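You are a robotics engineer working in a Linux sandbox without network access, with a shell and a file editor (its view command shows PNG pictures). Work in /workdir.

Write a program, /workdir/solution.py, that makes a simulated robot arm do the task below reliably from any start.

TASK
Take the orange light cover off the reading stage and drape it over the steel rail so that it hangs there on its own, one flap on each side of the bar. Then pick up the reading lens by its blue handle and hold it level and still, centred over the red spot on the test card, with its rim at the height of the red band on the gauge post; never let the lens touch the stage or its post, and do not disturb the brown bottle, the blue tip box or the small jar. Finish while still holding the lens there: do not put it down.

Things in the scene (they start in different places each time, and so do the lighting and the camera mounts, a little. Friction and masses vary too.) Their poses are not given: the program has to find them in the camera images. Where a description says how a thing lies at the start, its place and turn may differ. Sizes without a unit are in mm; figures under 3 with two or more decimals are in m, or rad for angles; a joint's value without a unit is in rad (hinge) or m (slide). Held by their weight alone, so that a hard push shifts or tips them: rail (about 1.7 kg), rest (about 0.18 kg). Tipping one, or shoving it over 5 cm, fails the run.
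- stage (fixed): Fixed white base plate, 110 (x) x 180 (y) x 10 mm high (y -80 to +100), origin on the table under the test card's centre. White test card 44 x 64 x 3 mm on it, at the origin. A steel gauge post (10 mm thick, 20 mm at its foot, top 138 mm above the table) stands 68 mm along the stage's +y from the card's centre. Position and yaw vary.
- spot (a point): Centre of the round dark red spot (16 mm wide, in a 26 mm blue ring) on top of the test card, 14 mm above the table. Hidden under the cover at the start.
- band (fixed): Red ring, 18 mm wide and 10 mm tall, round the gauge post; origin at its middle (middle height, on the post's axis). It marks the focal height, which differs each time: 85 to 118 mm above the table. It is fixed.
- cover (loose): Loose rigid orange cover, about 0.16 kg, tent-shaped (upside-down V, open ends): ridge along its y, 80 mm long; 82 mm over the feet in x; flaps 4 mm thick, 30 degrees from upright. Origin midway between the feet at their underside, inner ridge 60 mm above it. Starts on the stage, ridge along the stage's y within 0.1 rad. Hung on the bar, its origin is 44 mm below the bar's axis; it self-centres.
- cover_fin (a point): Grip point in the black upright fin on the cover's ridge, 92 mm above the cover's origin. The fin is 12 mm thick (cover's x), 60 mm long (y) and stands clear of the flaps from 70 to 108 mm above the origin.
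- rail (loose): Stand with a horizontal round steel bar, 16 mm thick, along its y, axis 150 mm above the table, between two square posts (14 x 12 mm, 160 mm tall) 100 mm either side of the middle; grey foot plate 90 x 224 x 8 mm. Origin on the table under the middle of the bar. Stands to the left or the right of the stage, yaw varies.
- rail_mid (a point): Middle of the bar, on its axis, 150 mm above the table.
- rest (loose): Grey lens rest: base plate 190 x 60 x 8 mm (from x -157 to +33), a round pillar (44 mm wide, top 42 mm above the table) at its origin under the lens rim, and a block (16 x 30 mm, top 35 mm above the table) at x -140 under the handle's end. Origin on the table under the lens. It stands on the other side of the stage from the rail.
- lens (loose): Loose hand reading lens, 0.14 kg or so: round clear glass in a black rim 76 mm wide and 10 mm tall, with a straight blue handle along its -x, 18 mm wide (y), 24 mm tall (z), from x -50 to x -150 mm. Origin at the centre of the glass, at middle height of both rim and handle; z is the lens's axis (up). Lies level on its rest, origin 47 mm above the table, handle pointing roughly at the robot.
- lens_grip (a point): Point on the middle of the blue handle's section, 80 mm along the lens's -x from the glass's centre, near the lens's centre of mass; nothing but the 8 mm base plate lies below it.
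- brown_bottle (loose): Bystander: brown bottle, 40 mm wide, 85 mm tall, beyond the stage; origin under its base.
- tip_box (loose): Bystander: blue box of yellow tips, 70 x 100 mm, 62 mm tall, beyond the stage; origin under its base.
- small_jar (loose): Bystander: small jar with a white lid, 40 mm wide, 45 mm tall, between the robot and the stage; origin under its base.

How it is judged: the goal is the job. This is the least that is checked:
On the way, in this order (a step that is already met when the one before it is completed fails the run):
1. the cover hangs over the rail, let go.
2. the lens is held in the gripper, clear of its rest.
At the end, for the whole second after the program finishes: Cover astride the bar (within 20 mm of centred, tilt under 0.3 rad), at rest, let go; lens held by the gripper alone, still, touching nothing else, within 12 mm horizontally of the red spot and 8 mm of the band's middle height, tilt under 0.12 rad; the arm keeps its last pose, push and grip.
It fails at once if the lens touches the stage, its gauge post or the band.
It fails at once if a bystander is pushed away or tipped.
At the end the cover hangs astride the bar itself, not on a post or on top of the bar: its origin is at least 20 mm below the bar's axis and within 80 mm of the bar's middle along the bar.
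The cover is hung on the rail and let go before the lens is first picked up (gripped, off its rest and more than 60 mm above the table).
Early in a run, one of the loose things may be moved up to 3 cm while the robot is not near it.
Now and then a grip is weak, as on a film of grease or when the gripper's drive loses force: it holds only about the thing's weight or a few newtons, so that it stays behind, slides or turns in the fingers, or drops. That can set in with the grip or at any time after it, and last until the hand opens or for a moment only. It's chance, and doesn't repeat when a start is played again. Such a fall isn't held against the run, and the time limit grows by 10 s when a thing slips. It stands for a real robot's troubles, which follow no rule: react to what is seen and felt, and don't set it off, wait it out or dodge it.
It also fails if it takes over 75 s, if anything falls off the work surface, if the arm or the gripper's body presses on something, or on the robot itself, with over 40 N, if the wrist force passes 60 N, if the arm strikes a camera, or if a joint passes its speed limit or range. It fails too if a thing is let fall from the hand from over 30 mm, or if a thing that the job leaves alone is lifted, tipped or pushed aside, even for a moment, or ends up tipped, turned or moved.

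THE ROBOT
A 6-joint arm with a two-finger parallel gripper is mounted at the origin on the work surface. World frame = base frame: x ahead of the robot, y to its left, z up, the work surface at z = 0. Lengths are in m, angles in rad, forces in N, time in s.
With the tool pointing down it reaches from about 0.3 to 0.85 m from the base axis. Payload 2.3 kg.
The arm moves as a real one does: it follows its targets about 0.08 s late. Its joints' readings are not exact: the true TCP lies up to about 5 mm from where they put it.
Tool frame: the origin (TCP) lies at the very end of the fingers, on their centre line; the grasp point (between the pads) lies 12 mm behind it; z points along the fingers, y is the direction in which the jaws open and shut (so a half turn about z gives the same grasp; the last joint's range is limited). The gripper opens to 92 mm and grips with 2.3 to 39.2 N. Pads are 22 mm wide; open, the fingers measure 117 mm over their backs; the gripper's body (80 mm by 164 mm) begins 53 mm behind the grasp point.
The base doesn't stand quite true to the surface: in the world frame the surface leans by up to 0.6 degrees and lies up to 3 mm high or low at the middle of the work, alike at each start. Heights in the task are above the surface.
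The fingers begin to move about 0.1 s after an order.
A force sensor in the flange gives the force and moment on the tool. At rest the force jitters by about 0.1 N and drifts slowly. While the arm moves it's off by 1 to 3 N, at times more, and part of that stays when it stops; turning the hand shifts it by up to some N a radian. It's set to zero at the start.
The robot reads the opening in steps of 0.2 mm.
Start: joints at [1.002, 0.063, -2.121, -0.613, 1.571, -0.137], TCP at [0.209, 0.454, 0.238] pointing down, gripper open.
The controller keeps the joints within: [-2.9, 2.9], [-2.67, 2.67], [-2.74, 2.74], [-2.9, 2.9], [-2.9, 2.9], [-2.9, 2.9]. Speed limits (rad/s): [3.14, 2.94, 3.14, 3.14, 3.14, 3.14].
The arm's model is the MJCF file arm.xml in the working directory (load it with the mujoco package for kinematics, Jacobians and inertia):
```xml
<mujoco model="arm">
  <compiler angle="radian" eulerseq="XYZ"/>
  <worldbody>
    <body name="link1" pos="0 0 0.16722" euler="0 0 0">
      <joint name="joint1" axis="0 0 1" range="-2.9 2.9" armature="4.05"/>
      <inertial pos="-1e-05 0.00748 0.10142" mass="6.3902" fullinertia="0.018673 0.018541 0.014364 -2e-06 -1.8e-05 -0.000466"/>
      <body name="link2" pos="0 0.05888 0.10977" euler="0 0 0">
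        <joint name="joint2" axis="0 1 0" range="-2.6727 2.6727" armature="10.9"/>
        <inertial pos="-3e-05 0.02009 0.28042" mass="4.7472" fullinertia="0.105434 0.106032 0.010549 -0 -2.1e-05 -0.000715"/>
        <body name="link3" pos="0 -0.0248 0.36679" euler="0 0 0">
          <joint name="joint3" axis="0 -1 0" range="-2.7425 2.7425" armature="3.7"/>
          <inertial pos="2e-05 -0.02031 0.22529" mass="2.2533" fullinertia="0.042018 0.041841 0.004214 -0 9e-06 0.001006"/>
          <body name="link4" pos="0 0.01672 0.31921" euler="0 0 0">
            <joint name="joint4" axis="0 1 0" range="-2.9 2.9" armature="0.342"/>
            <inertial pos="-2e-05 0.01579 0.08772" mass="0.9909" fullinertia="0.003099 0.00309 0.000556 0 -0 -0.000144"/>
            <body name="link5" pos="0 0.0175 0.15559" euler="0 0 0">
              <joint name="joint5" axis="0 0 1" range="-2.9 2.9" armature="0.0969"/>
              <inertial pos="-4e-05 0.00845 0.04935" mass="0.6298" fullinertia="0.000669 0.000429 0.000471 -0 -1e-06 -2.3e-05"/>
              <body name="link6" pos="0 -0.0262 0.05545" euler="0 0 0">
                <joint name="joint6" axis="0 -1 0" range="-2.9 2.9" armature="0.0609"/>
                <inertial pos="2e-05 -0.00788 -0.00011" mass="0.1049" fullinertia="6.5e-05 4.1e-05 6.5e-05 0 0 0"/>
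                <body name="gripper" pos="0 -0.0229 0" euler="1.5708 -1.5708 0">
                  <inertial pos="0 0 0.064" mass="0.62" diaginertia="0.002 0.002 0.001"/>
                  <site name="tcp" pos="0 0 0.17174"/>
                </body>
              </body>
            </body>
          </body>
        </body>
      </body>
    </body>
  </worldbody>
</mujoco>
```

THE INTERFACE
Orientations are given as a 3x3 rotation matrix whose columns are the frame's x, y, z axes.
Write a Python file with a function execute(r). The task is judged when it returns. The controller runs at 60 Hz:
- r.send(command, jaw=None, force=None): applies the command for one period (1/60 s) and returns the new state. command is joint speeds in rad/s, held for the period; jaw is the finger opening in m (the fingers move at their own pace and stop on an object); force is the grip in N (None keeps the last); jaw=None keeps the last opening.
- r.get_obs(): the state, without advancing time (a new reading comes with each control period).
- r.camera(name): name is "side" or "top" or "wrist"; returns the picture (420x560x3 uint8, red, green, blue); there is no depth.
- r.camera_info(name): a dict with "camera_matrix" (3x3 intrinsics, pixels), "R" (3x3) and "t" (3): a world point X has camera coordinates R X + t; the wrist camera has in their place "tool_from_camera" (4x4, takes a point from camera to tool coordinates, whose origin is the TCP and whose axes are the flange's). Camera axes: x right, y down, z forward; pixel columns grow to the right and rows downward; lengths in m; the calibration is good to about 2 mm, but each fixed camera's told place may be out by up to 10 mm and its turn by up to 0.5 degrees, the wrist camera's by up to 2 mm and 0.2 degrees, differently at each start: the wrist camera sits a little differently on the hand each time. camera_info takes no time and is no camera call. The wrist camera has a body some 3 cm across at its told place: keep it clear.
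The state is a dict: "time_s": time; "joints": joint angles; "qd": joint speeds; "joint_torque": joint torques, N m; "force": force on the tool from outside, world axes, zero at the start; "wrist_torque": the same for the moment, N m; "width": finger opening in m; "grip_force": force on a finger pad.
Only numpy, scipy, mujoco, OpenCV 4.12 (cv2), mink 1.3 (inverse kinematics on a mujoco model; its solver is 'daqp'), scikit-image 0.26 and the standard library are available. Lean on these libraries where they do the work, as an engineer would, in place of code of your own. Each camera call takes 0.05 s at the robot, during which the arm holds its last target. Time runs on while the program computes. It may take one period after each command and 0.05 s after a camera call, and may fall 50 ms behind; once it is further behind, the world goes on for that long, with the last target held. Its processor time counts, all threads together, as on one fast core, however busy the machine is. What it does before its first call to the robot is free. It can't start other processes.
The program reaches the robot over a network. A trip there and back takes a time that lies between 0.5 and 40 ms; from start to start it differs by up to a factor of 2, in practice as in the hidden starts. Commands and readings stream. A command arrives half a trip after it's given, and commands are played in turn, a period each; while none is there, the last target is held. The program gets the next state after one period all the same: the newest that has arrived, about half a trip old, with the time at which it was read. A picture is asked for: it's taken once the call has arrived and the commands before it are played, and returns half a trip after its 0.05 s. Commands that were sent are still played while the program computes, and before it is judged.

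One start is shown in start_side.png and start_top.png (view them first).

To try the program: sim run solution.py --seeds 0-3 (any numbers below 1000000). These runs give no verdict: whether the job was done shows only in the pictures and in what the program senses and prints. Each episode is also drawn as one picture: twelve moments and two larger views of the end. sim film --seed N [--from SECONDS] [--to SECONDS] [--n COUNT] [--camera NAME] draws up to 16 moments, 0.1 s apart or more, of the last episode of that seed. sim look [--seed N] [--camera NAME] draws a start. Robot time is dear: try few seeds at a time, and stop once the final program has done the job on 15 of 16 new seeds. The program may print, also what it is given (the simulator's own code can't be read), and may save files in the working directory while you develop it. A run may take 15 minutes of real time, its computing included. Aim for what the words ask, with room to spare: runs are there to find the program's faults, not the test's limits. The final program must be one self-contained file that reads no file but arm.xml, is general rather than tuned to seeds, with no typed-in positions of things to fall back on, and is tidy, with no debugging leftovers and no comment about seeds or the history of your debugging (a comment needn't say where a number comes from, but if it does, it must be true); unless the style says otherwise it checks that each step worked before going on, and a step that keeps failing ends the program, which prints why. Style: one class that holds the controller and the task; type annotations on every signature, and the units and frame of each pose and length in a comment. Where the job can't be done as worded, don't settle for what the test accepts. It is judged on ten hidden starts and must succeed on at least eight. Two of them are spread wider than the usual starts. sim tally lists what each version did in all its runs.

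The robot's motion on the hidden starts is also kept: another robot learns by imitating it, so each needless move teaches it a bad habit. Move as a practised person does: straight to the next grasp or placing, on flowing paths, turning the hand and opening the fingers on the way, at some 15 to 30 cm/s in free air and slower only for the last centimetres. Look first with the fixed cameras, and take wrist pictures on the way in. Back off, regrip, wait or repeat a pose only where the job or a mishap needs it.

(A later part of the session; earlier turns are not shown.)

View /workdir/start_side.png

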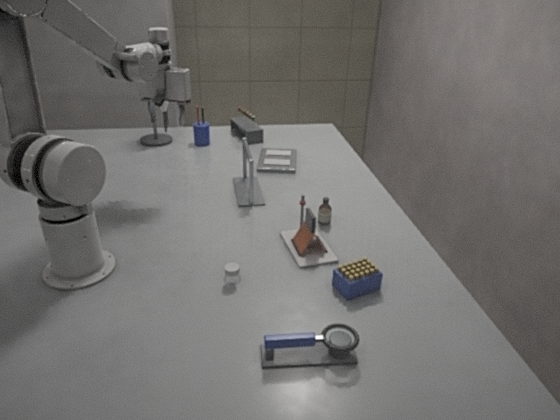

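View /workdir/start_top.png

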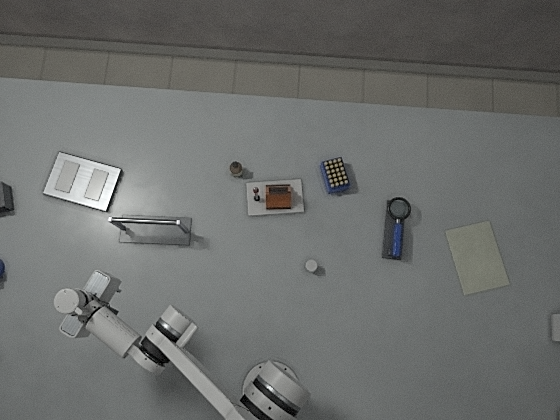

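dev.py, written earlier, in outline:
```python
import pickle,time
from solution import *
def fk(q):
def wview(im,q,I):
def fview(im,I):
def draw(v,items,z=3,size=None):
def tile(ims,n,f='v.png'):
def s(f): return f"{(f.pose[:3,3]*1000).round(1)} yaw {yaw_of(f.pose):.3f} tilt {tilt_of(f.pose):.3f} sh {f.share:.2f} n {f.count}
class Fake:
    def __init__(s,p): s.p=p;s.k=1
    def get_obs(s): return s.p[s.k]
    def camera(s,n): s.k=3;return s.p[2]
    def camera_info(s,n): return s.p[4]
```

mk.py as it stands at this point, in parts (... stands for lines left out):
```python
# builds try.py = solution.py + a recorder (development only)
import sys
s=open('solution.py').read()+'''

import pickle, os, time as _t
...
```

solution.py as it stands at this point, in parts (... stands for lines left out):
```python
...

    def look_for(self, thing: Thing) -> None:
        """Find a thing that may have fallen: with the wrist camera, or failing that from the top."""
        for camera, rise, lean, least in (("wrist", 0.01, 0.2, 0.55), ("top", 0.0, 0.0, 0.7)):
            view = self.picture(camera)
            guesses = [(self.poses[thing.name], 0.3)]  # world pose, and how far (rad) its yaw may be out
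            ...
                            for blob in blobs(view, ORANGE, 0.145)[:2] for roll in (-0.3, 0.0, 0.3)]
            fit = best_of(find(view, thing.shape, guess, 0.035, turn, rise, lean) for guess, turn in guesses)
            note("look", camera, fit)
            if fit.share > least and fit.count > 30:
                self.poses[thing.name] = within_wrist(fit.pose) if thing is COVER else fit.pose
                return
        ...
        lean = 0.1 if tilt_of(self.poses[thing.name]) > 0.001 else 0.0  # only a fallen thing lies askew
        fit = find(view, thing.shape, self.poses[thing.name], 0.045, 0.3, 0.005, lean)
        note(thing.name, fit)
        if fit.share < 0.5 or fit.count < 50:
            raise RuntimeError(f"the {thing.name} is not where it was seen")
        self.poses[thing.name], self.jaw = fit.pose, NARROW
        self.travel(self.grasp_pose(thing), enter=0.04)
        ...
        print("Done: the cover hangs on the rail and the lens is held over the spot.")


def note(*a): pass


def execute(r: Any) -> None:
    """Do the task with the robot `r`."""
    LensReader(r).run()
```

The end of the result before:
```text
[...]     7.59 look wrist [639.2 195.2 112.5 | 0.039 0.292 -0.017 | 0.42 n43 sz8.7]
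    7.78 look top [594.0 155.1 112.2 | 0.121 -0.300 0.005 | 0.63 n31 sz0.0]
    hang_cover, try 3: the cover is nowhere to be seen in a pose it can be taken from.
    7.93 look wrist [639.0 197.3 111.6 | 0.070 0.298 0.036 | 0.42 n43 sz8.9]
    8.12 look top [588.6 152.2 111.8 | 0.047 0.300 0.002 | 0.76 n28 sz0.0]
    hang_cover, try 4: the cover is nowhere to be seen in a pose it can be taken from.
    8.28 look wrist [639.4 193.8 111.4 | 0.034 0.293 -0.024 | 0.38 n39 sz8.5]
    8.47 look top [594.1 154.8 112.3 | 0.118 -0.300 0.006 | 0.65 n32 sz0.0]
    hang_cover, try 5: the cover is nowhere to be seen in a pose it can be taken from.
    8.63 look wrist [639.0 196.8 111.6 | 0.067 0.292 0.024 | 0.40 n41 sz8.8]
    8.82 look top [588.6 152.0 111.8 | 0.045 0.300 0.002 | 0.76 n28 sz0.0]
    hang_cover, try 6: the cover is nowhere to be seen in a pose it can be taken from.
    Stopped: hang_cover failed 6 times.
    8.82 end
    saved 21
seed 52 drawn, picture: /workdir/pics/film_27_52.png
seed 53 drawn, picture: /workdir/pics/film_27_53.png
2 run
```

```bash
cd /workdir; python -c "
import cv2,numpy as np
cv2.imwrite('v.png',np.vstack([cv2.imread(f'pics/film_27_{s}.png')[225:] for s in (52,53)]))
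import pickle
from dev import fk,tile
R=pickle.load(open('d/run22.pkl','rb'))
tile([p[2] for p in R['pics'][4:8]],2,'v2.png')
"; grep grip o3.txt
```

View /workdir/v.png

View /workdir/v2.png

```text
    4.17 grip 0.0119 29.9813
    8.72 grip 0.0144 27.1142
    15.01 grip 0.0179 29.9995
    20.82 grip 0.0179 29.8881
    3.89 grip 0.0119 29.9743
    9.53 grip 0.0004 0.0
    4.35 grip 0.0119 29.997
```

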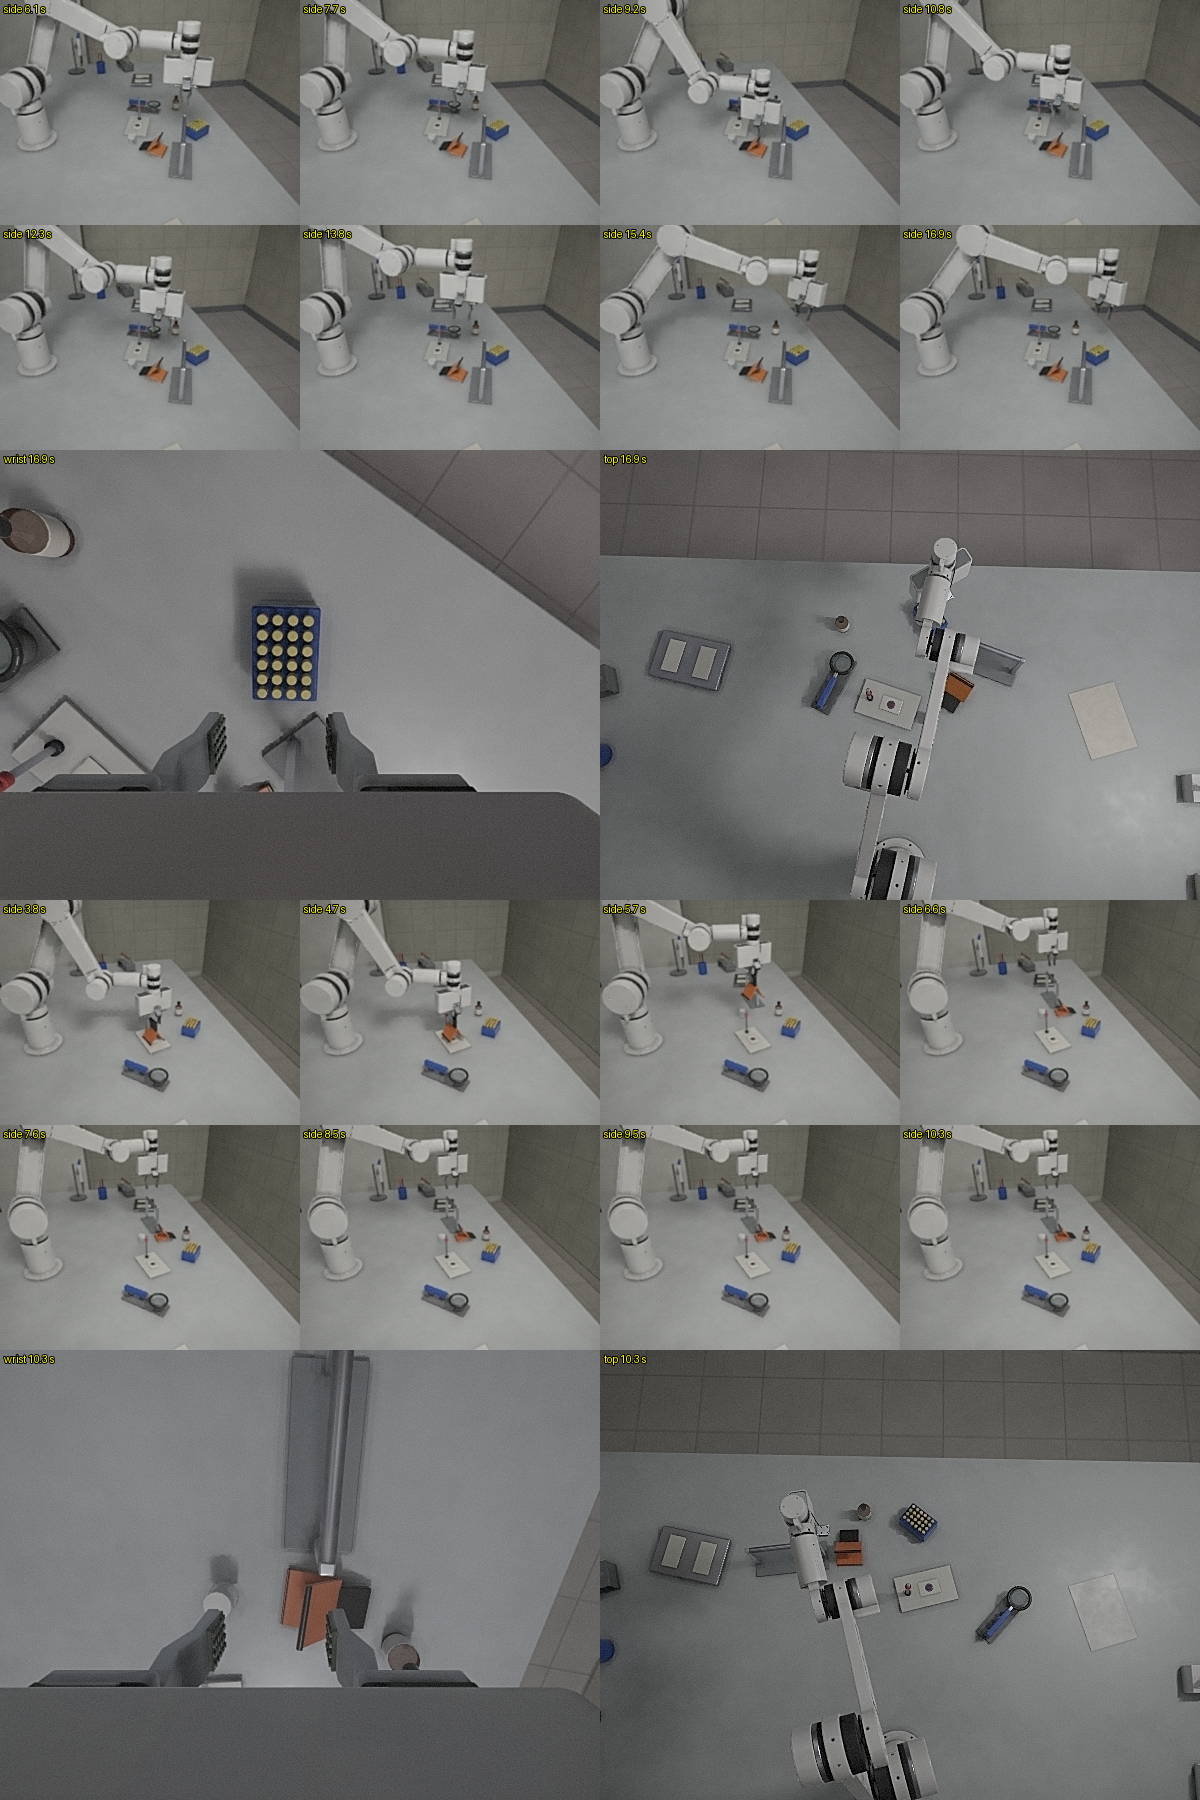

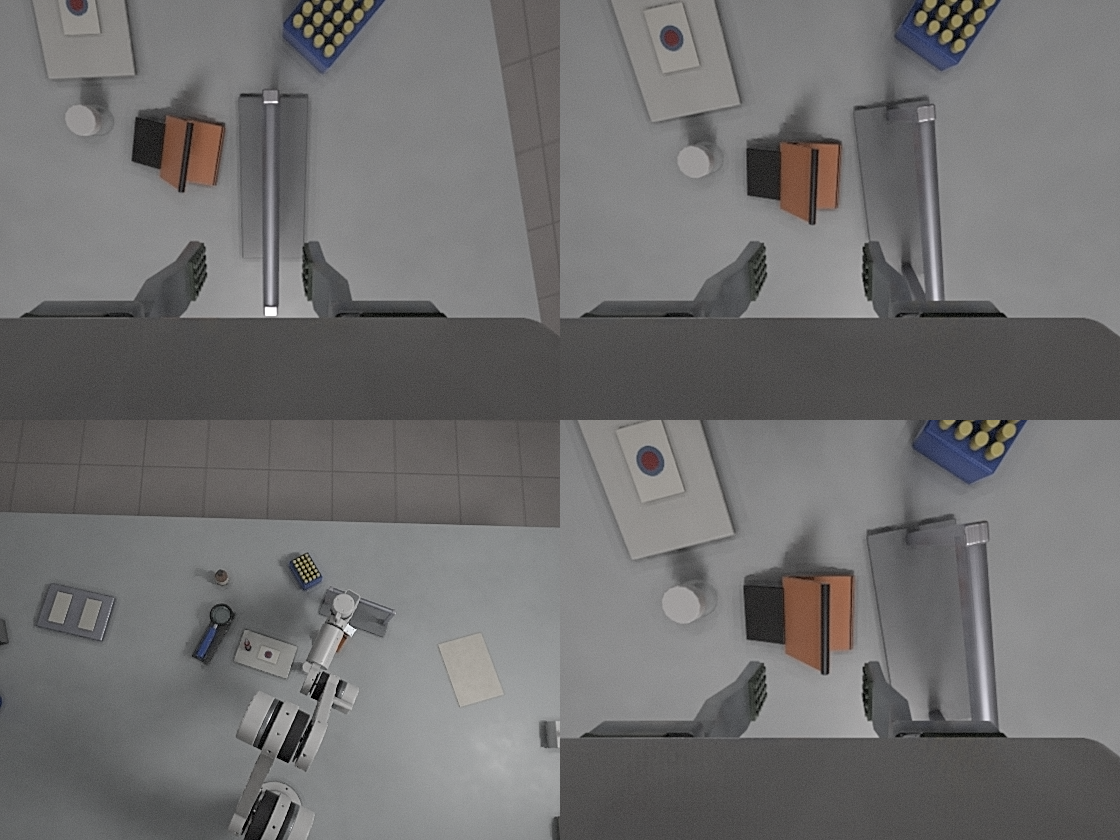

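```bash
cd /workdir; python - <<'E'
import re
s=open('solution.py').read()
def rep(a,b):
    global s
    assert s.count(a)==1,a
    s=s.replace(a,b)
rep('''for camera, rise, lean, least in (("wrist", 0.01, 0.2, 0.55), ("top", 0.0, 0.0, 0.7)):''','''for camera, rise, lean, least in (("wrist", 0.01, 0.2, 0.65), ("top", 0.0, 0.0, 0.75)):''')
rep('''        if fit.share < 0.5 or fit.count < 50:
            raise''','''        if fit.share < 0.58 or fit.count < 50:
            raise''')
rep("fit.share > least and fit.count > 30","fit.share > least and fit.count > 25")
open('master.py','w').write(s)
E
sed -i "s/open('solution.py')/open('master.py')/" mk.py
cat > strip.py <<'E'
import re
s=open('master.py').read()
s=s.replace("def note(*a): pass\n\n\n","")
s=re.sub(r"(?m)^ *note\(.*\n","",s)
open('solution.py','w').write(s)
E
python strip.py; awk 'length>120{print FILENAME": "FNR}' solution.py; cat solution.py | sed -n '1,135p;240,470p'
```

```bash
cd /workdir; sed -n '470,800p' solution.py
```

```text
"""Hang the light cover on the rail, then hold the reading lens over the spot at the band's height.

Things are found by fitting outlines of their known shapes to pictures: roughly with the top camera,
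exactly with the wrist camera on the way in. The hand moves by overlapping smooth strokes, so that
what is seen on the way bends the path without stopping it.

Units are m, rad, N and s unless a comment says mm or px. The world frame is the robot's base frame.
The hand frame is the tool frame turned over about its x: origin at the TCP, z up when the fingers
point down, x towards the wrist camera's side, jaws along y.
"""
from __future__ import annotations

from collections import deque, namedtuple
from itertools import product
from typing import Any, Iterable, Sequence

import cv2
import mink
import mujoco
import numpy as np
from scipy.interpolate import CubicHermiteSpline, interp1d
from scipy.ndimage import gaussian_filter1d
from scipy.spatial.transform import Rotation

cv2.setNumThreads(1)

Array = np.ndarray
Pose = np.ndarray  # 4x4, m; takes points from a thing's own frame to the world unless said otherwise

# A picture: float RGB (NaN where the hand is in the way), intrinsics (px), camera-from-world (m).
View = namedtuple("View", "image matrix from_world")
# A convex piece of a thing: its corners (m, the thing's frame), the RGB weights by which it stands
# out from what is round it (None: it only hides other pieces), and whether it is see-through.
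Part = namedtuple("Part", "points tint clear", defaults=(None, False))
# A fitted thing: its pose, the share of its visible outline that lies on an edge of the picture,
# the number of outline samples on an edge, and the standard deviations of the pose's six freedoms.
Fit = namedtuple("Fit", "pose share count sigma")
# A thing to be picked up: its pieces, the hand's pose in its frame, and its width (m) between the jaws.
Thing = namedtuple("Thing", "name shape grasp width")


def pose_of(position: Sequence[float], yaw: float = 0.0, pitch: float = 0.0) -> Pose:
    """Pose at `position` (m), turned by `yaw` about z and then `pitch` about its own y (rad)."""
    pose = np.eye(4)
    pose[:3, :3] = Rotation.from_euler("ZY", [yaw, pitch]).as_matrix()
    pose[:3, 3] = position
    return pose


def yaw_of(pose: Pose) -> float:
    """Heading (rad) of a pose's x axis about z."""
    return float(np.arctan2(pose[1, 0], pose[0, 0]))


def tilt_of(pose: Pose) -> float:
    """Angle (rad) between a pose's z axis and the upright."""
    return float(np.arccos(np.clip(pose[2, 2], -1.0, 1.0)))


def moved(pose: Pose, points: Array) -> Array:
    """`points` (m) taken through `pose`."""
    return np.asarray(points) @ pose[:3, :3].T + pose[:3, 3]


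def box(xs: Sequence[float], ys: Sequence[float], zs: Sequence[float]) -> Array:
    """Corners (m) of a box whose limits are given in mm."""
    return np.array(list(product(xs, ys, zs))) / 1000


def rings(circles: Sequence[tuple[float, float]], y: float = 0.0) -> Array:
    """Points (m) on level circles, each (radius, height) in mm, round the upright through (0, y)."""
    turn = np.linspace(0, 2 * np.pi, 32, endpoint=False)
    return np.array([(r * np.cos(a), y + r * np.sin(a), z) for r, z in circles for a in turn]) / 1000


def prism(section: Sequence[tuple[float, float]], half: float) -> Array:
    """Corners (m) of a prism along y from its (x, z) section and half its length, in mm."""
    return np.array([(x, y, z) for x, z in section for y in (-half, half)]) / 1000


# RGB weights, scaled so that a clear edge is a step of about 1.
ORANGE = (1 / 35, 0.0, -1 / 35)
BLUE = (-1 / 25, 0.0, 1 / 25)
RED = (1 / 30, -1 / 30, 0.0)
DEEP_RED = (1 / 60, -1 / 35, 0.0)
BLACK = (-1 / 30, 0.0, 0.0)
GLASS = (1 / 30, 0.0, 0.0)
WHITE = (1 / 25, 1 / 25, 0.0)
GREY = (-1 / 16, -1 / 16, 0.0)
STEEL = (1 / 20, 1 / 20, 0.0)  # counts whether lighter or darker

# The things, in their own frames. Pieces are listed top down: each hides those that follow.
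COVER_SHAPE = (
    Part(box((-6, 6), (-30, 30), (68, 108)), BLACK),
    *(Part(prism([(s * 35.5, 6), (s * 32, 4.5), (0, 60), (s * 2.5, 64)], 40), ORANGE) for s in (-1, 1)),
    *(Part(box((s * 35.5, s * 41), (-40, 40), (0, 6)), BLACK) for s in (-1, 1)),
)
LENS_SHAPE = (
    Part(np.vstack([box((-150, -50), (-7, 7), (-10, 10)), box((-148, -52), (-9, 9), (-10, 10)),
                    box((-148, -52), (-7, 7), (-12, 12))]), BLUE),
    Part(box((-50, -35), (-5, 5), (-4, 4))),
    Part(rings([(28, 0)]), GLASS, True),
    Part(rings([(33 + 5 * np.cos(a), 5 * np.sin(a)) for a in np.linspace(-1.2, 1.2, 7)]), BLACK),
)
RAIL = (
    *(Part(box((-7, 7), (y - 6, y + 6), (160,)), STEEL) for y in (-100, 100)),
    Part(prism([(8 * np.cos(a), 150 + 8 * np.sin(a)) for a in np.arange(16) * np.pi / 8], 94), STEEL),
    *(Part(box((-7, 7), (y - 6, y + 6), (8, 160))) for y in (-100, 100)),
    Part(box((-45, 45), (-112, 112), (0, 8)), STEEL),
)
POST = Part(rings([(6, 18), (6, 138)], 68))
PLATE = Part(box((-55, 55), (-80, 100), (10,)), WHITE)
STAGE = (POST, PLATE)
BARE_STAGE = (POST, Part(rings([(8, 14)]), RED, True), Part(rings([(13, 14)]), BLUE), PLATE)
BAND = (Part(rings([(5, 5), (5, 25)])), Part(rings([(8.3, -5), (9, -4.3), (9, 4.3), (8.3, 5)]), DEEP_RED))
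RAIL_FOOT = (*(Part(part.points) for part in RAIL[:-1]), RAIL[-1]._replace(tint=GREY))  # for seeing from afar
HAND = (box((-40, 40), (-82, 82), (65,)), box((-11, 11), (-38, 38), (0,)))  # hand frame: undersides of body, fingers
NOTHING = Fit(np.eye(4), 0.0, 0, np.zeros(6))

COVER = Thing("cover", COVER_SHAPE, pose_of((0, 0, 0.080), np.pi / 2), 0.012)
LENS = Thing("lens", LENS_SHAPE, pose_of((-0.080, 0, -0.012)), 0.018)

POST_Y = 0.068  # m, stage frame
BAND_BIAS = 0.002  # m by which the wrist camera, seeing the post near its picture's edge, overrates the band's height
LENS_ON_REST, LENS_ON_TABLE = 0.047, 0.012  # m, height of the lens's origin
CLUTTER_TOP = 0.105  # m, world z; of all that stands about, only the post and the rail reach it
HUNG = pose_of((0, 0, 0.106))  # the hanging cover in the rail's frame
PADS = np.array([0.0, 0.0, 0.012])  # m, hand frame; the grasp point
FLIP = np.diag([1.0, -1.0, -1.0, 1.0])  # between hand frame and tool frame

# The hand is steered by five numbers: world x, y, z (m), yaw and pitch (rad).
UP = np.array([0.0, 0.0, 1.0, 0.0, 0.0])
AS_LENGTH = np.array([1.0, 1.0, 1.0, 0.16, 0.25])  # m of path for a unit of each
SPEED = 0.28  # m/s
SPEEDING_UP, SLOWING_DOWN = 0.7, 0.28  # m/s^2
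            pose[:3, 3] += shifts[score.argmax()]
            best = pose
    return best


def refine(view: View, model: Sequence[Part], guess: Pose, sigma: Sequence[float], reach: int = 4,
           pivot: Sequence[float] = (0.0, 0.0, 0.0)) -> Fit:
    """Pull a thing's outline on to the picture's edges, looking up to `reach` px for them.

    `sigma` says how far the guess may be out: along (m) and about (rad) the thing's own axes,
    taken through `pivot` (m, the thing's frame).
    """
    stiffness = np.diag(1 / np.maximum(sigma, 1e-6) ** 2)
    change, pose = np.zeros(6), guess
    for span in (reach, reach, max(reach // 2, 3), 3, 2):
        places, normals, tints = outline(view, model, pose, 4.0 if reach > 3 else 2.0)
        pixels = project(view, pose, places)
        across = np.arange(-2 * span - 2, 2 * span + 3) / 2
        colours = sample(view.image, pixels[:, :1] + normals[:, :1] * across, pixels[:, 1:] + normals[:, 1:] * across)
        profile = np.einsum("nkc,nc->nk", colours, tints)
        step = profile[:, :-4] - profile[:, 4:]
        step = np.where((tints == STEEL).all(1)[:, None], np.abs(step), step)
        visible = np.isfinite(step[:, 2 * span - 2:2 * span + 3]).all(1)
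        step = np.nan_to_num(step)
        peak = np.clip((step * np.exp(-0.5 * (across[2:-2] / span) ** 2)).argmax(1), 1, step.shape[1] - 2)
        left, middle, right = (step[np.arange(len(step)), peak + k] for k in (-1, 0, 1))
        miss = across[2 + peak] + np.clip((right - left) / np.maximum(2 * middle - left - right, 1e-6) / 4, -0.5, 0.5)
        weight = visible * np.clip(2 * middle - 0.4, 0, 1) / 9  # neighbouring samples err alike

        to_camera = view.from_world @ pose
        slope = np.c_[normals * view.matrix[0, 0], -((pixels - view.matrix[:2, 2]) * normals).sum(1)]
        slope = slope / moved(to_camera, places)[:, 2:] @ to_camera[:3, :3]
        jacobian = np.c_[slope, np.cross(places - pivot, slope)]
        update = np.zeros(6)
        for _ in range(3):
            robust = weight / (1 + ((miss - jacobian @ update) / (span / 3)) ** 2)
            information = (jacobian.T * robust) @ jacobian + stiffness
            update = np.linalg.solve(information, jacobian.T @ (robust * miss) - stiffness @ change)
        change += update
        shift = pose_of(change[:3])
        shift[:3, :3] = Rotation.from_rotvec(change[3:]).as_matrix()
        pose = guess @ pose_of(pivot) @ shift @ pose_of(np.negative(pivot))
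    count = int((visible & (middle > 0.3) & (np.abs(miss - jacobian @ update) < 1.3)).sum())
    return Fit(pose, count / max(visible.sum(), 1), count, np.sqrt(np.diag(np.linalg.inv(information))))


def blobs(view: View, tint: Sequence[float], height: float) -> list[Pose]:
    """World poses of the patches of a colour in reach, taken to lie at `height` (m); x is the long way."""
    mask = np.nan_to_num(cv2.transform(view.image, np.float32([tint]))) > 0.6
    _, labels, stats, centres = cv2.connectedComponentsWithStats(mask.astype(np.uint8))
    poses = []
    for label in np.argsort(-stats[1:, cv2.CC_STAT_AREA]) + 1:
        place = back_project(view, centres[label], height)
        if stats[label, cv2.CC_STAT_AREA] > 40 and place[0] > 0.15 and 0.25 < np.hypot(*place[:2]) < 0.9:
            axis = np.linalg.eigh(np.cov(np.nonzero(labels == label)[::-1]))[1][:, 1]
            along = back_project(view, centres[label] + axis, height) - place
            poses.append(pose_of(place, np.arctan2(along[1], along[0])))
    return poses[:4]


def find(view: View, model: Sequence[Part], guess: Pose, reach: float, turn: float, rise: float = 0.0,
         lean: float = 0.0) -> Fit:
    """Fit a thing within `reach` (m) and `turn` (rad) of `guess`, good to `rise` (m) in z and `lean` (rad) in tilt."""
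    fit = refine(view, model, search(view, model, guess, reach, turn), (0.01, 0.01, rise, lean, lean, 0.1))
    return fit._replace(pose=pose_of(fit.pose[:3, 3], yaw_of(fit.pose))) if tilt_of(fit.pose) < 0.08 else fit


def best_of(fits: Iterable[Fit]) -> Fit:
    """The fit with most to show for it."""
    return max(fits, key=lambda fit: fit.share * min(fit.count, 80), default=NOTHING)


def lens_guesses(view: View, height: float) -> list[Pose]:
    """World poses that a level lens at `height` (m) may have, going by the blue patches."""
    return [blob @ pose_of((0, 0, 0), turn) @ pose_of((0.1, 0, 0))
            for blob in blobs(view, BLUE, height) for turn in (0, np.pi)]


def raised(pose: Pose, height: float) -> Pose:
    """A world pose, `height` (m) further up."""
    return pose_of((0, 0, height)) @ pose


def steering(hand: Pose) -> Array:
    """World x, y, z (m), yaw and pitch (rad) of a hand pose, the yaw within a half turn of its bearing."""
    bearing = np.arctan2(hand[1, 3], hand[0, 3])
    yaw = bearing + (yaw_of(hand) - bearing + np.pi) % (2 * np.pi) - np.pi
    return np.r_[hand[:3, 3], yaw, np.clip(-np.arcsin(hand[2, 0]), -0.7, 0.7)]


def within_wrist(pose: Pose) -> Pose:
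    """World pose of the cover or the rail, turned end for end if the wrist could not follow it otherwise."""
    lead = (yaw_of(pose @ COVER.grasp) - np.arctan2(pose[1, 3], pose[0, 3])) % (2 * np.pi)
    return pose @ pose_of((0, 0, 0), np.pi) if WRIST_TURN < lead < WRIST_TURN + np.pi else pose


def stroke(change: Array, least: int = 0) -> Array:
    """At least `least` steps, swelling and fading, that add up to `change` of the steering numbers."""
    steady = max(int(np.linalg.norm(change * AS_LENGTH) / SPEED / PERIOD), least - 24, 6)
    shape = np.convolve(np.ones(steady), np.hanning(26))
    return np.outer(shape / shape.sum(), change)


def overlaid(first: Array, second: Array, delay: int) -> Array:
    """Two runs of steps added up, the second beginning `delay` steps after the first."""
    total = np.zeros((max(len(first), delay + len(second)), 5))
    total[:len(first)] = first
    total[delay:delay + len(second)] += second
    return total


def paced(steps: Array, speed: float) -> Array:
    """The path of `steps` in steps of one period: from `speed` (m/s), slower in bends, to a gentle stop."""
    along = np.r_[0.0, np.cumsum(np.linalg.norm(steps * AS_LENGTH, axis=1))]
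    if along[-1] < 0.0005:
        return steps.sum(0, keepdims=True)
    path = interp1d(along + np.arange(len(along)) * 1e-12, np.cumsum(np.r_[np.zeros((1, 5)), steps], 0), axis=0)
    marks, apart = np.linspace(0, along[-1], int(along[-1] / 0.0002) + 2, retstep=True)
    heading = gaussian_filter1d(np.gradient(path(marks) * AS_LENGTH, apart, axis=0), 15, axis=0, mode="nearest")
    curvature = np.linalg.norm(np.gradient(heading, apart, axis=0), axis=1)
    squared = np.minimum(SPEED ** 2, 1.5 * SPEEDING_UP / (curvature + 1e-9))
    squared[0], squared[-1] = speed ** 2, 0.0
    for sign, rate in ((1, SPEEDING_UP), (-1, SPEEDING_UP)):
        gain = 2 * rate * marks
        squared = (np.minimum.accumulate(squared[::sign] - gain) + gain)[::sign]
    speeds = np.sqrt(np.clip(squared, 0, 2 * SLOWING_DOWN * marks[::-1]))
    times = np.r_[0.0, np.cumsum(2 * apart / (speeds[1:] + speeds[:-1]))]
    return np.diff(path(np.interp(np.arange(0, times[-1] + PERIOD, PERIOD), times, marks)), axis=0)


class LensReader:
    """The arm's controller and the task. A check that fails raises RuntimeError with the reason."""

    def __init__(self, robot: Any) -> None:
        model = mujoco.MjModel.from_xml_path("arm.xml")
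        self.sensed, self.ordered = mink.Configuration(model), mink.Configuration(model)
        self.tcp_task = mink.FrameTask("tcp", "site", position_cost=1.0, orientation_cost=0.3)
        self.limits = [mink.ConfigurationLimit(model, min_distance_from_limits=0.02),
                       mink.VelocityLimit(model, {f"joint{i}": 2.3 for i in range(1, 7)})]
        self.robot = robot
        self.state = robot.get_obs()
        self.ordered.update(self.state["joints"])
        self.forces = deque([self.state["force"]], maxlen=30)  # N, world; the latest readings
        self.target = steering(self.hand())
        self.plan = np.zeros((0, 5))  # changes of the target still to come, one a period
        self.jaw = WIDE  # m
        self.hand_seen = self.hand()  # world pose of the hand in the last wrist picture
        self.load: Thing | None = None  # what the hand holds
        self.slack = 0  # periods for which the grip on the load has felt weak
        self.slipping = False  # whether the load must be put back and gripped afresh
        self.hung = False  # whether the cover has been left on the bar
        self.gripped = self.held = np.eye(4)  # the load's pose in the hand frame: when gripped, and as last seen
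        self.poses: dict[str, Pose] = {}  # world poses of the things, where each was last seen to rest
        self.top_error = np.zeros(3)  # m, world; to be added to what the top camera tells
        self.band_readings = [(0.1015, 0.015)]  # m above the table, and standard deviation; first, its known range

    # ---- Motion ----

    def hand(self, joints: Array | None = None) -> Pose:
        """World pose of the hand frame at `joints` (rad), by default the ones last read."""
        self.sensed.update(self.state["joints"] if joints is None else joints)
        return self.sensed.get_transform_frame_to_world("tcp", "site").as_matrix() @ FLIP

    def speed(self) -> float:
        """Speed (m/s) at which the plan goes on."""
        return float(np.linalg.norm(self.plan[:1] * AS_LENGTH) / PERIOD)

    def tick(self) -> None:
        """Play one period of the plan."""
        self.target, self.plan = self.target + self.plan[:1].sum(0), self.plan[1:]
        self.tcp_task.set_target(mink.SE3.from_matrix(pose_of(self.target[:3], *self.target[3:]) @ FLIP))
        speeds = mink.solve_ik(self.ordered, [self.tcp_task], PERIOD, "daqp", damping=1e-6, limits=self.limits)
        self.ordered.integrate_inplace(speeds, PERIOD)
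        self.state = self.robot.send(speeds, jaw=self.jaw, force=TIGHT_FORCE if self.slack else GRIP_FORCE)
        self.slack = self.slack + 1 if self.load and not self.grip_is_strong() else 0
        self.forces.append(self.state["force"])

    def push(self) -> float:
        """How much (N) the wrist force has just changed."""
        forces = np.array(self.forces)
        return float(np.linalg.norm(forces[-3:].mean(0) - np.median(forces, axis=0)))

    def grip_is_strong(self) -> bool:
        """Whether the pads press about as hard as they should."""
        return self.state["grip_force"] > 0.9 * GRIP_FORCE

    def give_up_grip(self, why: str) -> None:
        """Fail, marking the load as one to be put back."""
        self.slipping = True
        raise RuntimeError(f"the {self.load.name} {why}")

    def check_load(self) -> None:
        """Fail if the jaws have closed where the load was, or if the lens, which must be held on, is held weakly."""
        if self.load and self.state["width"] < self.load.width - 0.004:
            name, self.load = self.load.name, None
            raise RuntimeError(f"the {name} slipped out of the fingers")
        if self.load is LENS and self.slack > 12 and not self.slipping:
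            self.give_up_grip("is held weakly")

    def follow(self, left: float = 0.0) -> None:
        """Play the plan until no more than `left` (m) of its path remains."""
        while np.linalg.norm(self.plan * AS_LENGTH, axis=1).sum() > left:
            self.tick()
            self.check_load()
            if self.push() > BUMP:
                self.halt()
                raise RuntimeError("the hand bumped into something")

    def touch_down(self, feeling: bool = False) -> None:
        """Play the plan out, but stop near its end on touching something; creep there if `feeling` for a hard floor."""
        self.follow(0.02 if feeling else 0.012)
        if feeling:
            self.plan = np.tile(self.plan.sum(0) / 80, (80, 1))
        while len(self.plan):
            self.tick()
            if self.push() > TOUCH:
                self.halt()

    def halt(self) -> None:
        """Drop the plan and stay where the hand is."""
        self.target, self.plan = steering(self.hand()), self.plan[:0]
        self.forces.clear()

    def settle(self) -> None:
        """Play the plan out and let the arm come to rest."""
        self.follow()
        calm = 0
        for _ in range(40):
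            self.tick()
            calm = calm + 1 if np.abs(self.state["qd"]).max() < 0.025 else 0
            if calm == 4:
```

```text
            if calm == 4:
                break
        self.check_load()

    def brake(self) -> None:
        """Replace the plan by a smooth stop."""
        self.plan = np.outer(np.linspace(1, 0, 14), self.plan[:1].sum(0))

    def load_corners(self) -> list[Array]:
        """Corners (m, hand frame) of each piece of the load."""
        return [moved(self.held, part.points) for part in self.load.shape] if self.load else []

    def clearance(self, path: Array, load: Sequence[Array] = ()) -> Array:
        """Gap (m) from the hand and the `load` corners to the tall things, at each row of steering numbers."""
        columns = [(*moved(self.poses["stage"], (0, POST_Y, 0.138)), 0.009)]  # world x, y, top and radius, m
        columns += [(*moved(self.poses["rail"], (0, y, 0.160)), 0.010) for y in np.linspace(-0.1, 0.1, 9)]
        if self.hung:
            tops = ((0.0, 0.108), (-0.03, 0.03), (0.03, 0.03))  # m, cover frame; x and z of the fin and the flaps
            columns += [(*moved(self.poses["cover"], (x, y, z)), 0.008) for x, z in tops for y in (-0.03, 0.0, 0.03)]
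        columns = np.array(columns)
        dx, dy = (columns[:, None, :2] - path[:, :2]).transpose(2, 0, 1)
        cos, sin = np.cos(path[:, 3]), np.sin(path[:, 3])
        local = np.stack([cos * dx + sin * dy, cos * dy - sin * dx], -1)
        gaps = []
        for corners in (*HAND, *load):
            low, high = corners.min(0), corners.max(0)
            beside = np.linalg.norm(local - np.clip(local, low[:2], high[:2]), axis=-1) - columns[:, 3:]
            gaps.append(np.maximum(beside, path[:, 2] + low[2] - columns[:, 2:3]).min(0))
        return np.min(gaps, axis=0)

    def travel(self, goal: Pose, leave: float = 0.0, enter: float = 0.0) -> None:
        """Carry the plan on to the hand pose `goal` (world): up, across and down, blended as far as is safe.

        The first `leave` (m) up and the last `enter` (m) down are straight.
        """
        start, end = self.target + self.plan.sum(0), steering(goal)
        across = (end - start) * (1 - UP)
        load = self.load_corners()
        below = max([0.0] + [-corners[:, 2].min() for corners in load])  # m that the load hangs below the TCP
        room = np.maximum(self.clearance(np.array([start, end]), load) - 0.004, 0.0)  # m, at either end

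        def safe(path: Array, ending: bool) -> bool:
            from_start, from_end = (np.linalg.norm((path - at) * (1, 1, 0, 0.08, 0), axis=1) for at in (start, end))
            bad = (path[:, 2] - below < CLUTTER_TOP) & (from_start > 0.015) & (from_end > 0.015)
            if leave:
                bad |= (path[:, 2] < start[2] + leave) & (from_start > 0.004) & (from_start < 0.04)
            if enter and ending:
                bad |= (path[:, 2] < end[2] + enter) & (from_end > 0.004) & (from_end < 0.06)
            margin = np.minimum(0.024, np.minimum(room[0] + 0.2 * from_start, room[1] + 0.2 * from_end))
            bad |= (self.clearance(path, load) < margin) & (from_start > 0.005) & (from_end > 0.005)
            return not bad.any()

        def joined(plan: Array, steps: Array, soonest: int, ending: bool) -> Array:
            for delay in range(max(soonest, 0), len(plan), 2):
                if safe(self.target + np.cumsum(overlaid(plan, steps, delay), 0), ending):
                    return overlaid(plan, steps, delay)
            return np.vstack([plan, steps])

        cruise = start + np.outer(np.linspace(0, 1, 60), across)
        cruise[:, 2] = max(start[2] + 1.3 * leave, end[2])
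        while cruise[0, 2] < 0.35 and not safe(cruise, False):
            cruise[:, 2] += 0.008
        height, over = cruise[0, 2], stroke(across)
        plan = joined(overlaid(self.plan, stroke(UP * (height - start[2])), 0), over, 0, False)
        down = stroke(UP * (end[2] - height), int(0.6 * len(over)))
        self.plan = paced(joined(plan, down, len(plan) - len(down) + 10 * (len(down) > 40), True), self.speed())

    def bend(self, goal: Pose) -> None:
        """Spread over the rest of the plan the small change that makes it end at the hand pose `goal` (world)."""
        change = steering(goal) - self.target - self.plan.sum(0)
        lengths = np.linalg.norm(self.plan * AS_LENGTH, axis=1)
        steps = self.plan + np.outer(lengths / lengths.sum(), change) if lengths.sum() > 0.001 else stroke(change)
        self.plan = paced(steps, self.speed())

    # ---- Seeing ----

    def picture(self, name: str) -> View:
        """Take a picture, balanced so that the table is mid grey."""
        before = self.state
        image = cv2.GaussianBlur(self.robot.camera(name).astype(np.float32), (0, 0), 0.7)
        after = self.state = self.robot.get_obs()
        image *= 128 / np.median(image[100:300:5, ::5], axis=(0, 1))
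        info = self.robot.camera_info(name)
        if name != "wrist":
            from_world = np.eye(4)
            from_world[:3] = np.c_[info["R"], info["t"]]
            return View(image, info["camera_matrix"], from_world @ pose_of(-self.top_error))
        joints = CubicHermiteSpline(*([before[key], after[key]] for key in ("time_s", "joints", "qd")))
        self.hand_seen = self.hand(joints(after["time_s"] - EXPOSURE))
        image[GRIPPER_ROW:] = np.nan
        view = View(image, info["camera_matrix"], np.linalg.inv(self.hand_seen @ FLIP @ info["tool_from_camera"]))
        half = 500 * after["width"]  # mm
        fingers = [Part(box((-11, 11), (side * half, side * (half + 13)), (0, 65))) for side in (-1, 1)]
        return without(view, fingers, self.hand_seen)

    def see_stage(self, view: View, model: Sequence[Part]) -> bool:
        """Update the stage and the band from a wrist picture; whether the stage shows.

        The first sight of the stage also tells how far out the top camera is.
        """
        first = not self.top_error.any()
        fit = find(view, model, self.poses["stage"], 0.035 if first else 0.01, 0.05, 0.006)
        if fit.share < 0.6 or fit.count < 50:
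            return False
        if first:
            self.top_error = (fit.pose - self.poses["stage"])[:3, 3]
            self.poses = {name: pose_of(self.top_error) @ pose for name, pose in self.poses.items()}
        self.poses["stage"] = fit.pose
        guess = search(view, BAND, fit.pose @ pose_of((0, POST_Y, 0.1)), 0, 0, 0.025)
        band = refine(view, BAND, guess, (0.0007, 0.0007, 0.02, 0, 0, 0), 3)
        if band.share > 0.65 and band.count > 20:
            self.band_readings.append((band.pose[2, 3] - fit.pose[2, 3] - BAND_BIAS, band.sigma[2]))
        return True

    def band(self) -> tuple[float, float]:
        """The band's height (m) above the table, and its standard deviation (m)."""
        heights, sigmas = np.transpose(self.band_readings)
        return float(np.average(heights, weights=sigmas ** -4)), float(sigmas.min())

    def slip_since(self, before: Pose) -> float:
        """How far (m) the load has slid or swung in the fingers since it had the pose `before` (hand frame)."""
        points = np.array([np.zeros(3), self.load.grasp[:3, 3]])
        shifts = (moved(self.held, points) - moved(before, points)) * (0.5, 0, 1)  # x is seen less surely, y is fixed
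        return float(np.linalg.norm(shifts, axis=1).max())

    def see_load(self) -> View:
        """Update the load's pose in the hand from a wrist picture, and return the picture without the load."""
        view = self.picture("wrist")
        self.check_load()
        shape, pivot = self.load.shape, moved(np.linalg.inv(self.held), PADS)
        sigma = (0.003, 0.003, 0.003, *(0.01 + 0.15 * np.abs(self.held[1, :3])))  # it turns about the jaws' axis
        fit = refine(view, shape, self.hand_seen @ self.held, sigma, 6, pivot)
        if fit.share < 0.6:
            swung = (self.hand_seen @ pose_of(PADS, 0, pitch) @ pose_of(-PADS) @ self.gripped
                     for pitch in np.linspace(-1.0, 1.0, 11))
            fit = best_of([fit, *(refine(view, shape, search(view, shape, guess, 0.004, 0, 0.015), sigma, 6, pivot)
                                  for guess in swung)])
        if fit.share < 0.45 or fit.count < 40:
            self.give_up_grip("is not to be seen in the hand")
        self.held = np.linalg.inv(self.hand_seen) @ fit.pose
        if self.slip_since(self.gripped) < SLIP:
            self.held[:3, :3] = self.gripped[:3, :3]  # so small a turn is only the fit's noise
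        return without(view, shape, fit.pose)

    def see_rail_from_top(self) -> None:
        """Update the rail, which may have been moved, unless the arm hides it."""
        fit = find(self.picture("top"), RAIL_FOOT, self.poses["rail"], 0.04, 0.15)
        if fit.share > 0.5:
            self.poses["rail"] = fit.pose

    def see_rail(self, view: View, turn: float) -> bool:
        """Update the rail, whose yaw is good to `turn` (rad), from a wrist picture; whether it is where expected."""
        guess = search(view, RAIL, self.poses["rail"], 0.04, turn, grain=0.001)
        fit = refine(view, RAIL, guess, (0.002, 0.002, 0.001, 0, 0, 0.02), 2)
        if fit.share < 0.4 or fit.count < 50:
            return False
        shift, self.poses["rail"] = (np.linalg.inv(self.poses["rail"]) @ fit.pose)[:2, 3], fit.pose
        return bool((np.abs(shift) < (0.012, 0.02)).all())

    def hangs(self) -> bool:
        """Whether the cover, where last seen, is astride the bar."""
        cover = np.linalg.inv(self.poses["rail"] @ HUNG) @ self.poses["cover"]
        return bool((np.abs(cover[:3, 3]) < (0.015, 0.04, 0.012)).all() and tilt_of(cover) < 0.25)

    def look_for(self, thing: Thing) -> None:
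        """Find a thing that may have fallen: with the wrist camera, or failing that from the top."""
        for camera, rise, lean, least in (("wrist", 0.01, 0.2, 0.65), ("top", 0.0, 0.0, 0.75)):
            view = self.picture(camera)
            guesses = [(self.poses[thing.name], 0.3)]  # world pose, and how far (rad) its yaw may be out
            if thing is LENS:
                guesses += [(guess, 0.2) for guess in lens_guesses(view, LENS_ON_TABLE)]
            else:  # upright on the table, or caught on the rail
                guesses += [(pose_of((*blob[:2, 3], 0.003)), np.pi / 2) for blob in blobs(view, ORANGE, 0.035)]
                guesses += [(pose_of((*blob[:2, 3], 0.112), yaw_of(self.poses["rail"]), roll), 0.1)
                            for blob in blobs(view, ORANGE, 0.145)[:2] for roll in (-0.3, 0.0, 0.3)]
            fit = best_of(find(view, thing.shape, guess, 0.035, turn, rise, lean) for guess, turn in guesses)
            if fit.share > least and fit.count > 25:
                self.poses[thing.name] = within_wrist(fit.pose) if thing is COVER else fit.pose
                return
        raise RuntimeError(f"the {thing.name} is nowhere to be seen in a pose it can be taken from")

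    # ---- The task ----

    def survey(self) -> None:
        """Find everything with the top camera."""
        view = self.picture("top")
        stage = best_of(find(view, STAGE, pose_of((*blob[:2, 3], 0)), 0.045, 0.9) for blob in blobs(view, ORANGE, 0.04))
        lens = best_of(find(view, LENS.shape, guess, 0.012, 0.1) for guess in lens_guesses(view, LENS_ON_REST))
        if stage.share < 0.7 or lens.share < 0.6:
            raise RuntimeError("the stage or the lens is not to be seen")
        cover = find(view, COVER.shape, raised(stage.pose, 0.01), 0.035, 0.1)
        beside = 0.37 * np.sign(stage.pose[1, 3] - lens.pose[1, 3])  # m, world y; the side away from the lens
        rail = find(view, RAIL_FOOT, pose_of(stage.pose[:3, 3] + (0, beside, 0)), 0.27, 0.8)
        if rail.share < 0.4:
            raise RuntimeError("the rail is not to be seen")
        self.poses = {"stage": stage.pose, "cover": cover.pose, "lens": lens.pose, "rail": within_wrist(rail.pose)}

    def lies_low(self, thing: Thing) -> bool:
        """Whether a thing's grip point has a floor close under it, as a fallen lens's has."""
        return (self.poses[thing.name] @ thing.grasp)[2, 3] < self.poses["stage"][2, 3] + 0.024

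    def grasp_pose(self, thing: Thing) -> Pose:
        """World pose of the hand on a thing: at its grip point, or near it if a floor or a tall thing is close."""
        grasp = raised(self.poses[thing.name] @ thing.grasp, 0.007 if self.lies_low(thing) else 0.0)
        shifts = np.array(list(product((0, -0.008, 0.008, -0.016, 0.016), (0,), (0, 0.004, 0.008))))  # m, hand frame
        gaps = self.clearance(np.array([steering(grasp @ pose_of(shift)) for shift in shifts]))
        if gaps.max() < 0.002:
            raise RuntimeError(f"the {thing.name} lies too close to the rail or the post to be taken")
        return grasp @ pose_of(shifts[np.argmax(np.minimum(gaps, 0.01) - 0.1 * np.linalg.norm(shifts, axis=1))])

    def pick(self, thing: Thing) -> None:
        """Go to a thing, look at it on the way in and close on it."""
        self.travel(raised(self.poses[thing.name] @ thing.grasp, 0.1))
        self.follow(0.05)
        view = self.picture("wrist")
        if thing is COVER:
            self.see_stage(view, STAGE)
        lean = 0.1 if tilt_of(self.poses[thing.name]) > 0.001 else 0.0  # only a fallen thing lies askew
        fit = find(view, thing.shape, self.poses[thing.name], 0.045, 0.3, 0.005, lean)
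        if fit.share < 0.58 or fit.count < 50:
            raise RuntimeError(f"the {thing.name} is not where it was seen")
        self.poses[thing.name], self.jaw = fit.pose, NARROW
        self.travel(self.grasp_pose(thing), enter=0.04)
        self.touch_down(feeling=self.lies_low(thing))

        self.jaw = 0.0
        self.tick()
        if thing is COVER:
            self.see_rail_from_top()  # while the jaws close
        for _ in range(45):
            if self.grip_is_strong() and self.state["width"] < thing.width + 0.003:
                break
            self.tick()
        if abs(self.state["width"] - thing.width) > 0.003:
            raise RuntimeError(f"the jaws missed the {thing.name}")
        if not self.grip_is_strong():
            raise RuntimeError(f"the grip on the {thing.name} is weak")
        offset = (np.linalg.inv(self.hand()) @ fit.pose @ thing.grasp)[:3, 3] * (1, 0, 1)  # the jaws centre it in y
        self.gripped = self.held = pose_of(offset) @ np.linalg.inv(thing.grasp)
        self.load, self.slipping = thing, False

    def check_firm(self, most: float = SLIP) -> View:
        """Look at the load and fail if it has slipped `most` (m); returns the wrist picture without it."""
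        view = self.see_load()
        if self.slip_since(self.gripped) >= most:
            self.give_up_grip("slides in the fingers")
        return view

    def lift_towards(self, goal: Pose) -> None:
        """Set off with the load for its world pose `goal`, and see that it comes along."""
        height = self.target[2]
        self.travel(goal @ np.linalg.inv(self.held), leave=0.02)
        while self.target[2] < height + 0.024 and len(self.plan):
            self.tick()
        self.check_firm(0.8 * SLIP)
        if self.slack > 6:
            self.give_up_grip("is held weakly")

    def put(self, goal: Pose, enter: float) -> None:
        """Set the load down at its world pose `goal`, the last `enter` (m) straight down, and let go."""
        self.travel(raised(goal, 0.001) @ np.linalg.inv(self.held), enter=enter)
        self.touch_down(feeling=self.slipping)
        self.poses[self.load.name] = goal
        self.let_go()

    def let_go(self) -> None:
        """Open the jaws, and wait until they are clear of what they held."""
        self.load, self.jaw = None, NARROW
        for _ in range(60):
            if self.state["width"] > 0.028:
                return
            self.tick()
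        raise RuntimeError("the jaws do not open")

    def hang_cover(self) -> None:
        """Take the cover by its fin and hang it on the bar."""
        if self.load or not self.hangs():
            over_bar = raised(HUNG, 0.082)  # rail frame
            if not self.load:
                self.pick(COVER)
                self.lift_towards(self.poses["rail"] @ over_bar)
            for turn in (0.0, 0.12, 0.12):  # rad; it is hung only once two looks agree on where the bar is
                self.follow(0.012)
                if self.see_rail(self.see_load(), turn):
                    break
                self.travel(self.poses["rail"] @ over_bar @ np.linalg.inv(self.held))
            else:
                raise RuntimeError("the rail is not where it was seen")
            self.put(self.poses["rail"] @ HUNG, enter=0.045)
            sigma = (0.005, 0.005, 0.005, 0.05, 0.2, 0.05)
            fit = refine(self.picture("wrist"), COVER.shape, self.poses["cover"], sigma, 6)
            self.poses["cover"] = fit.pose
            if fit.share < 0.55 or not self.hangs():
                raise RuntimeError("the cover is not seen to hang on the bar")
        self.hung = True

    def reading_pose(self, yaw: float) -> Pose:
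        """World pose for the lens, heading `yaw` (rad): level, over the spot at the band's height."""
        return pose_of(self.poses["stage"][:3, 3] + (0, 0, self.band()[0]), yaw)

    def hold_lens(self) -> None:
        """Take the lens by its handle and hold it over the spot."""
        if not self.load:
            self.pick(LENS)
        # As little turning as leaves the gripper's body room beside post and rail, and keeps the band in view.
        turns = np.linspace(-0.7, 0.6, 27)  # rad, stage frame
        yaws = yaw_of(self.poses["stage"]) + turns
        gaps = self.clearance(np.array([steering(self.reading_pose(yaw) @ LENS.grasp) for yaw in yaws]) - UP * 0.01)
        cost = 0.005 * np.abs(yaws - self.target[3]) + 0.02 * np.maximum(turns - 0.3, 0)
        yaw = yaws[np.argmax(np.minimum(gaps, 0.03) - cost)]

        self.lift_towards(raised(self.reading_pose(yaw), 0.045))
        self.follow(0.035)
        if not self.see_stage(self.check_firm(), BARE_STAGE):
            raise RuntimeError("the stage is not to be seen below the lens")
        self.travel(self.reading_pose(yaw) @ np.linalg.inv(self.held))
        if self.band()[1] > 0.003:
            self.follow(0.022)
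            self.see_stage(self.check_firm(), BARE_STAGE)
            self.bend(self.reading_pose(yaw) @ np.linalg.inv(self.held))
        for _ in range(TRIES):
            self.settle()
            before = self.held
            seen = self.see_stage(self.check_firm(), BARE_STAGE)
            lens, goal = self.hand_seen @ self.held, self.reading_pose(yaw)
            miss = np.linalg.norm((goal - lens)[:3, 3])
            if miss > 0.003 or tilt_of(lens) > 0.05:
                sag = self.target[:3] - self.hand_seen[:3, 3]  # m, world; how far the arm rests from its target
                self.bend(pose_of(sag) @ goal @ np.linalg.inv(self.held))
            elif seen and self.band()[1] < 0.004 and self.slip_since(before) < 0.001:
                print(f"The lens is seen {1000 * miss:.1f} mm from its place, tilted {tilt_of(lens):.3f} rad.")
```

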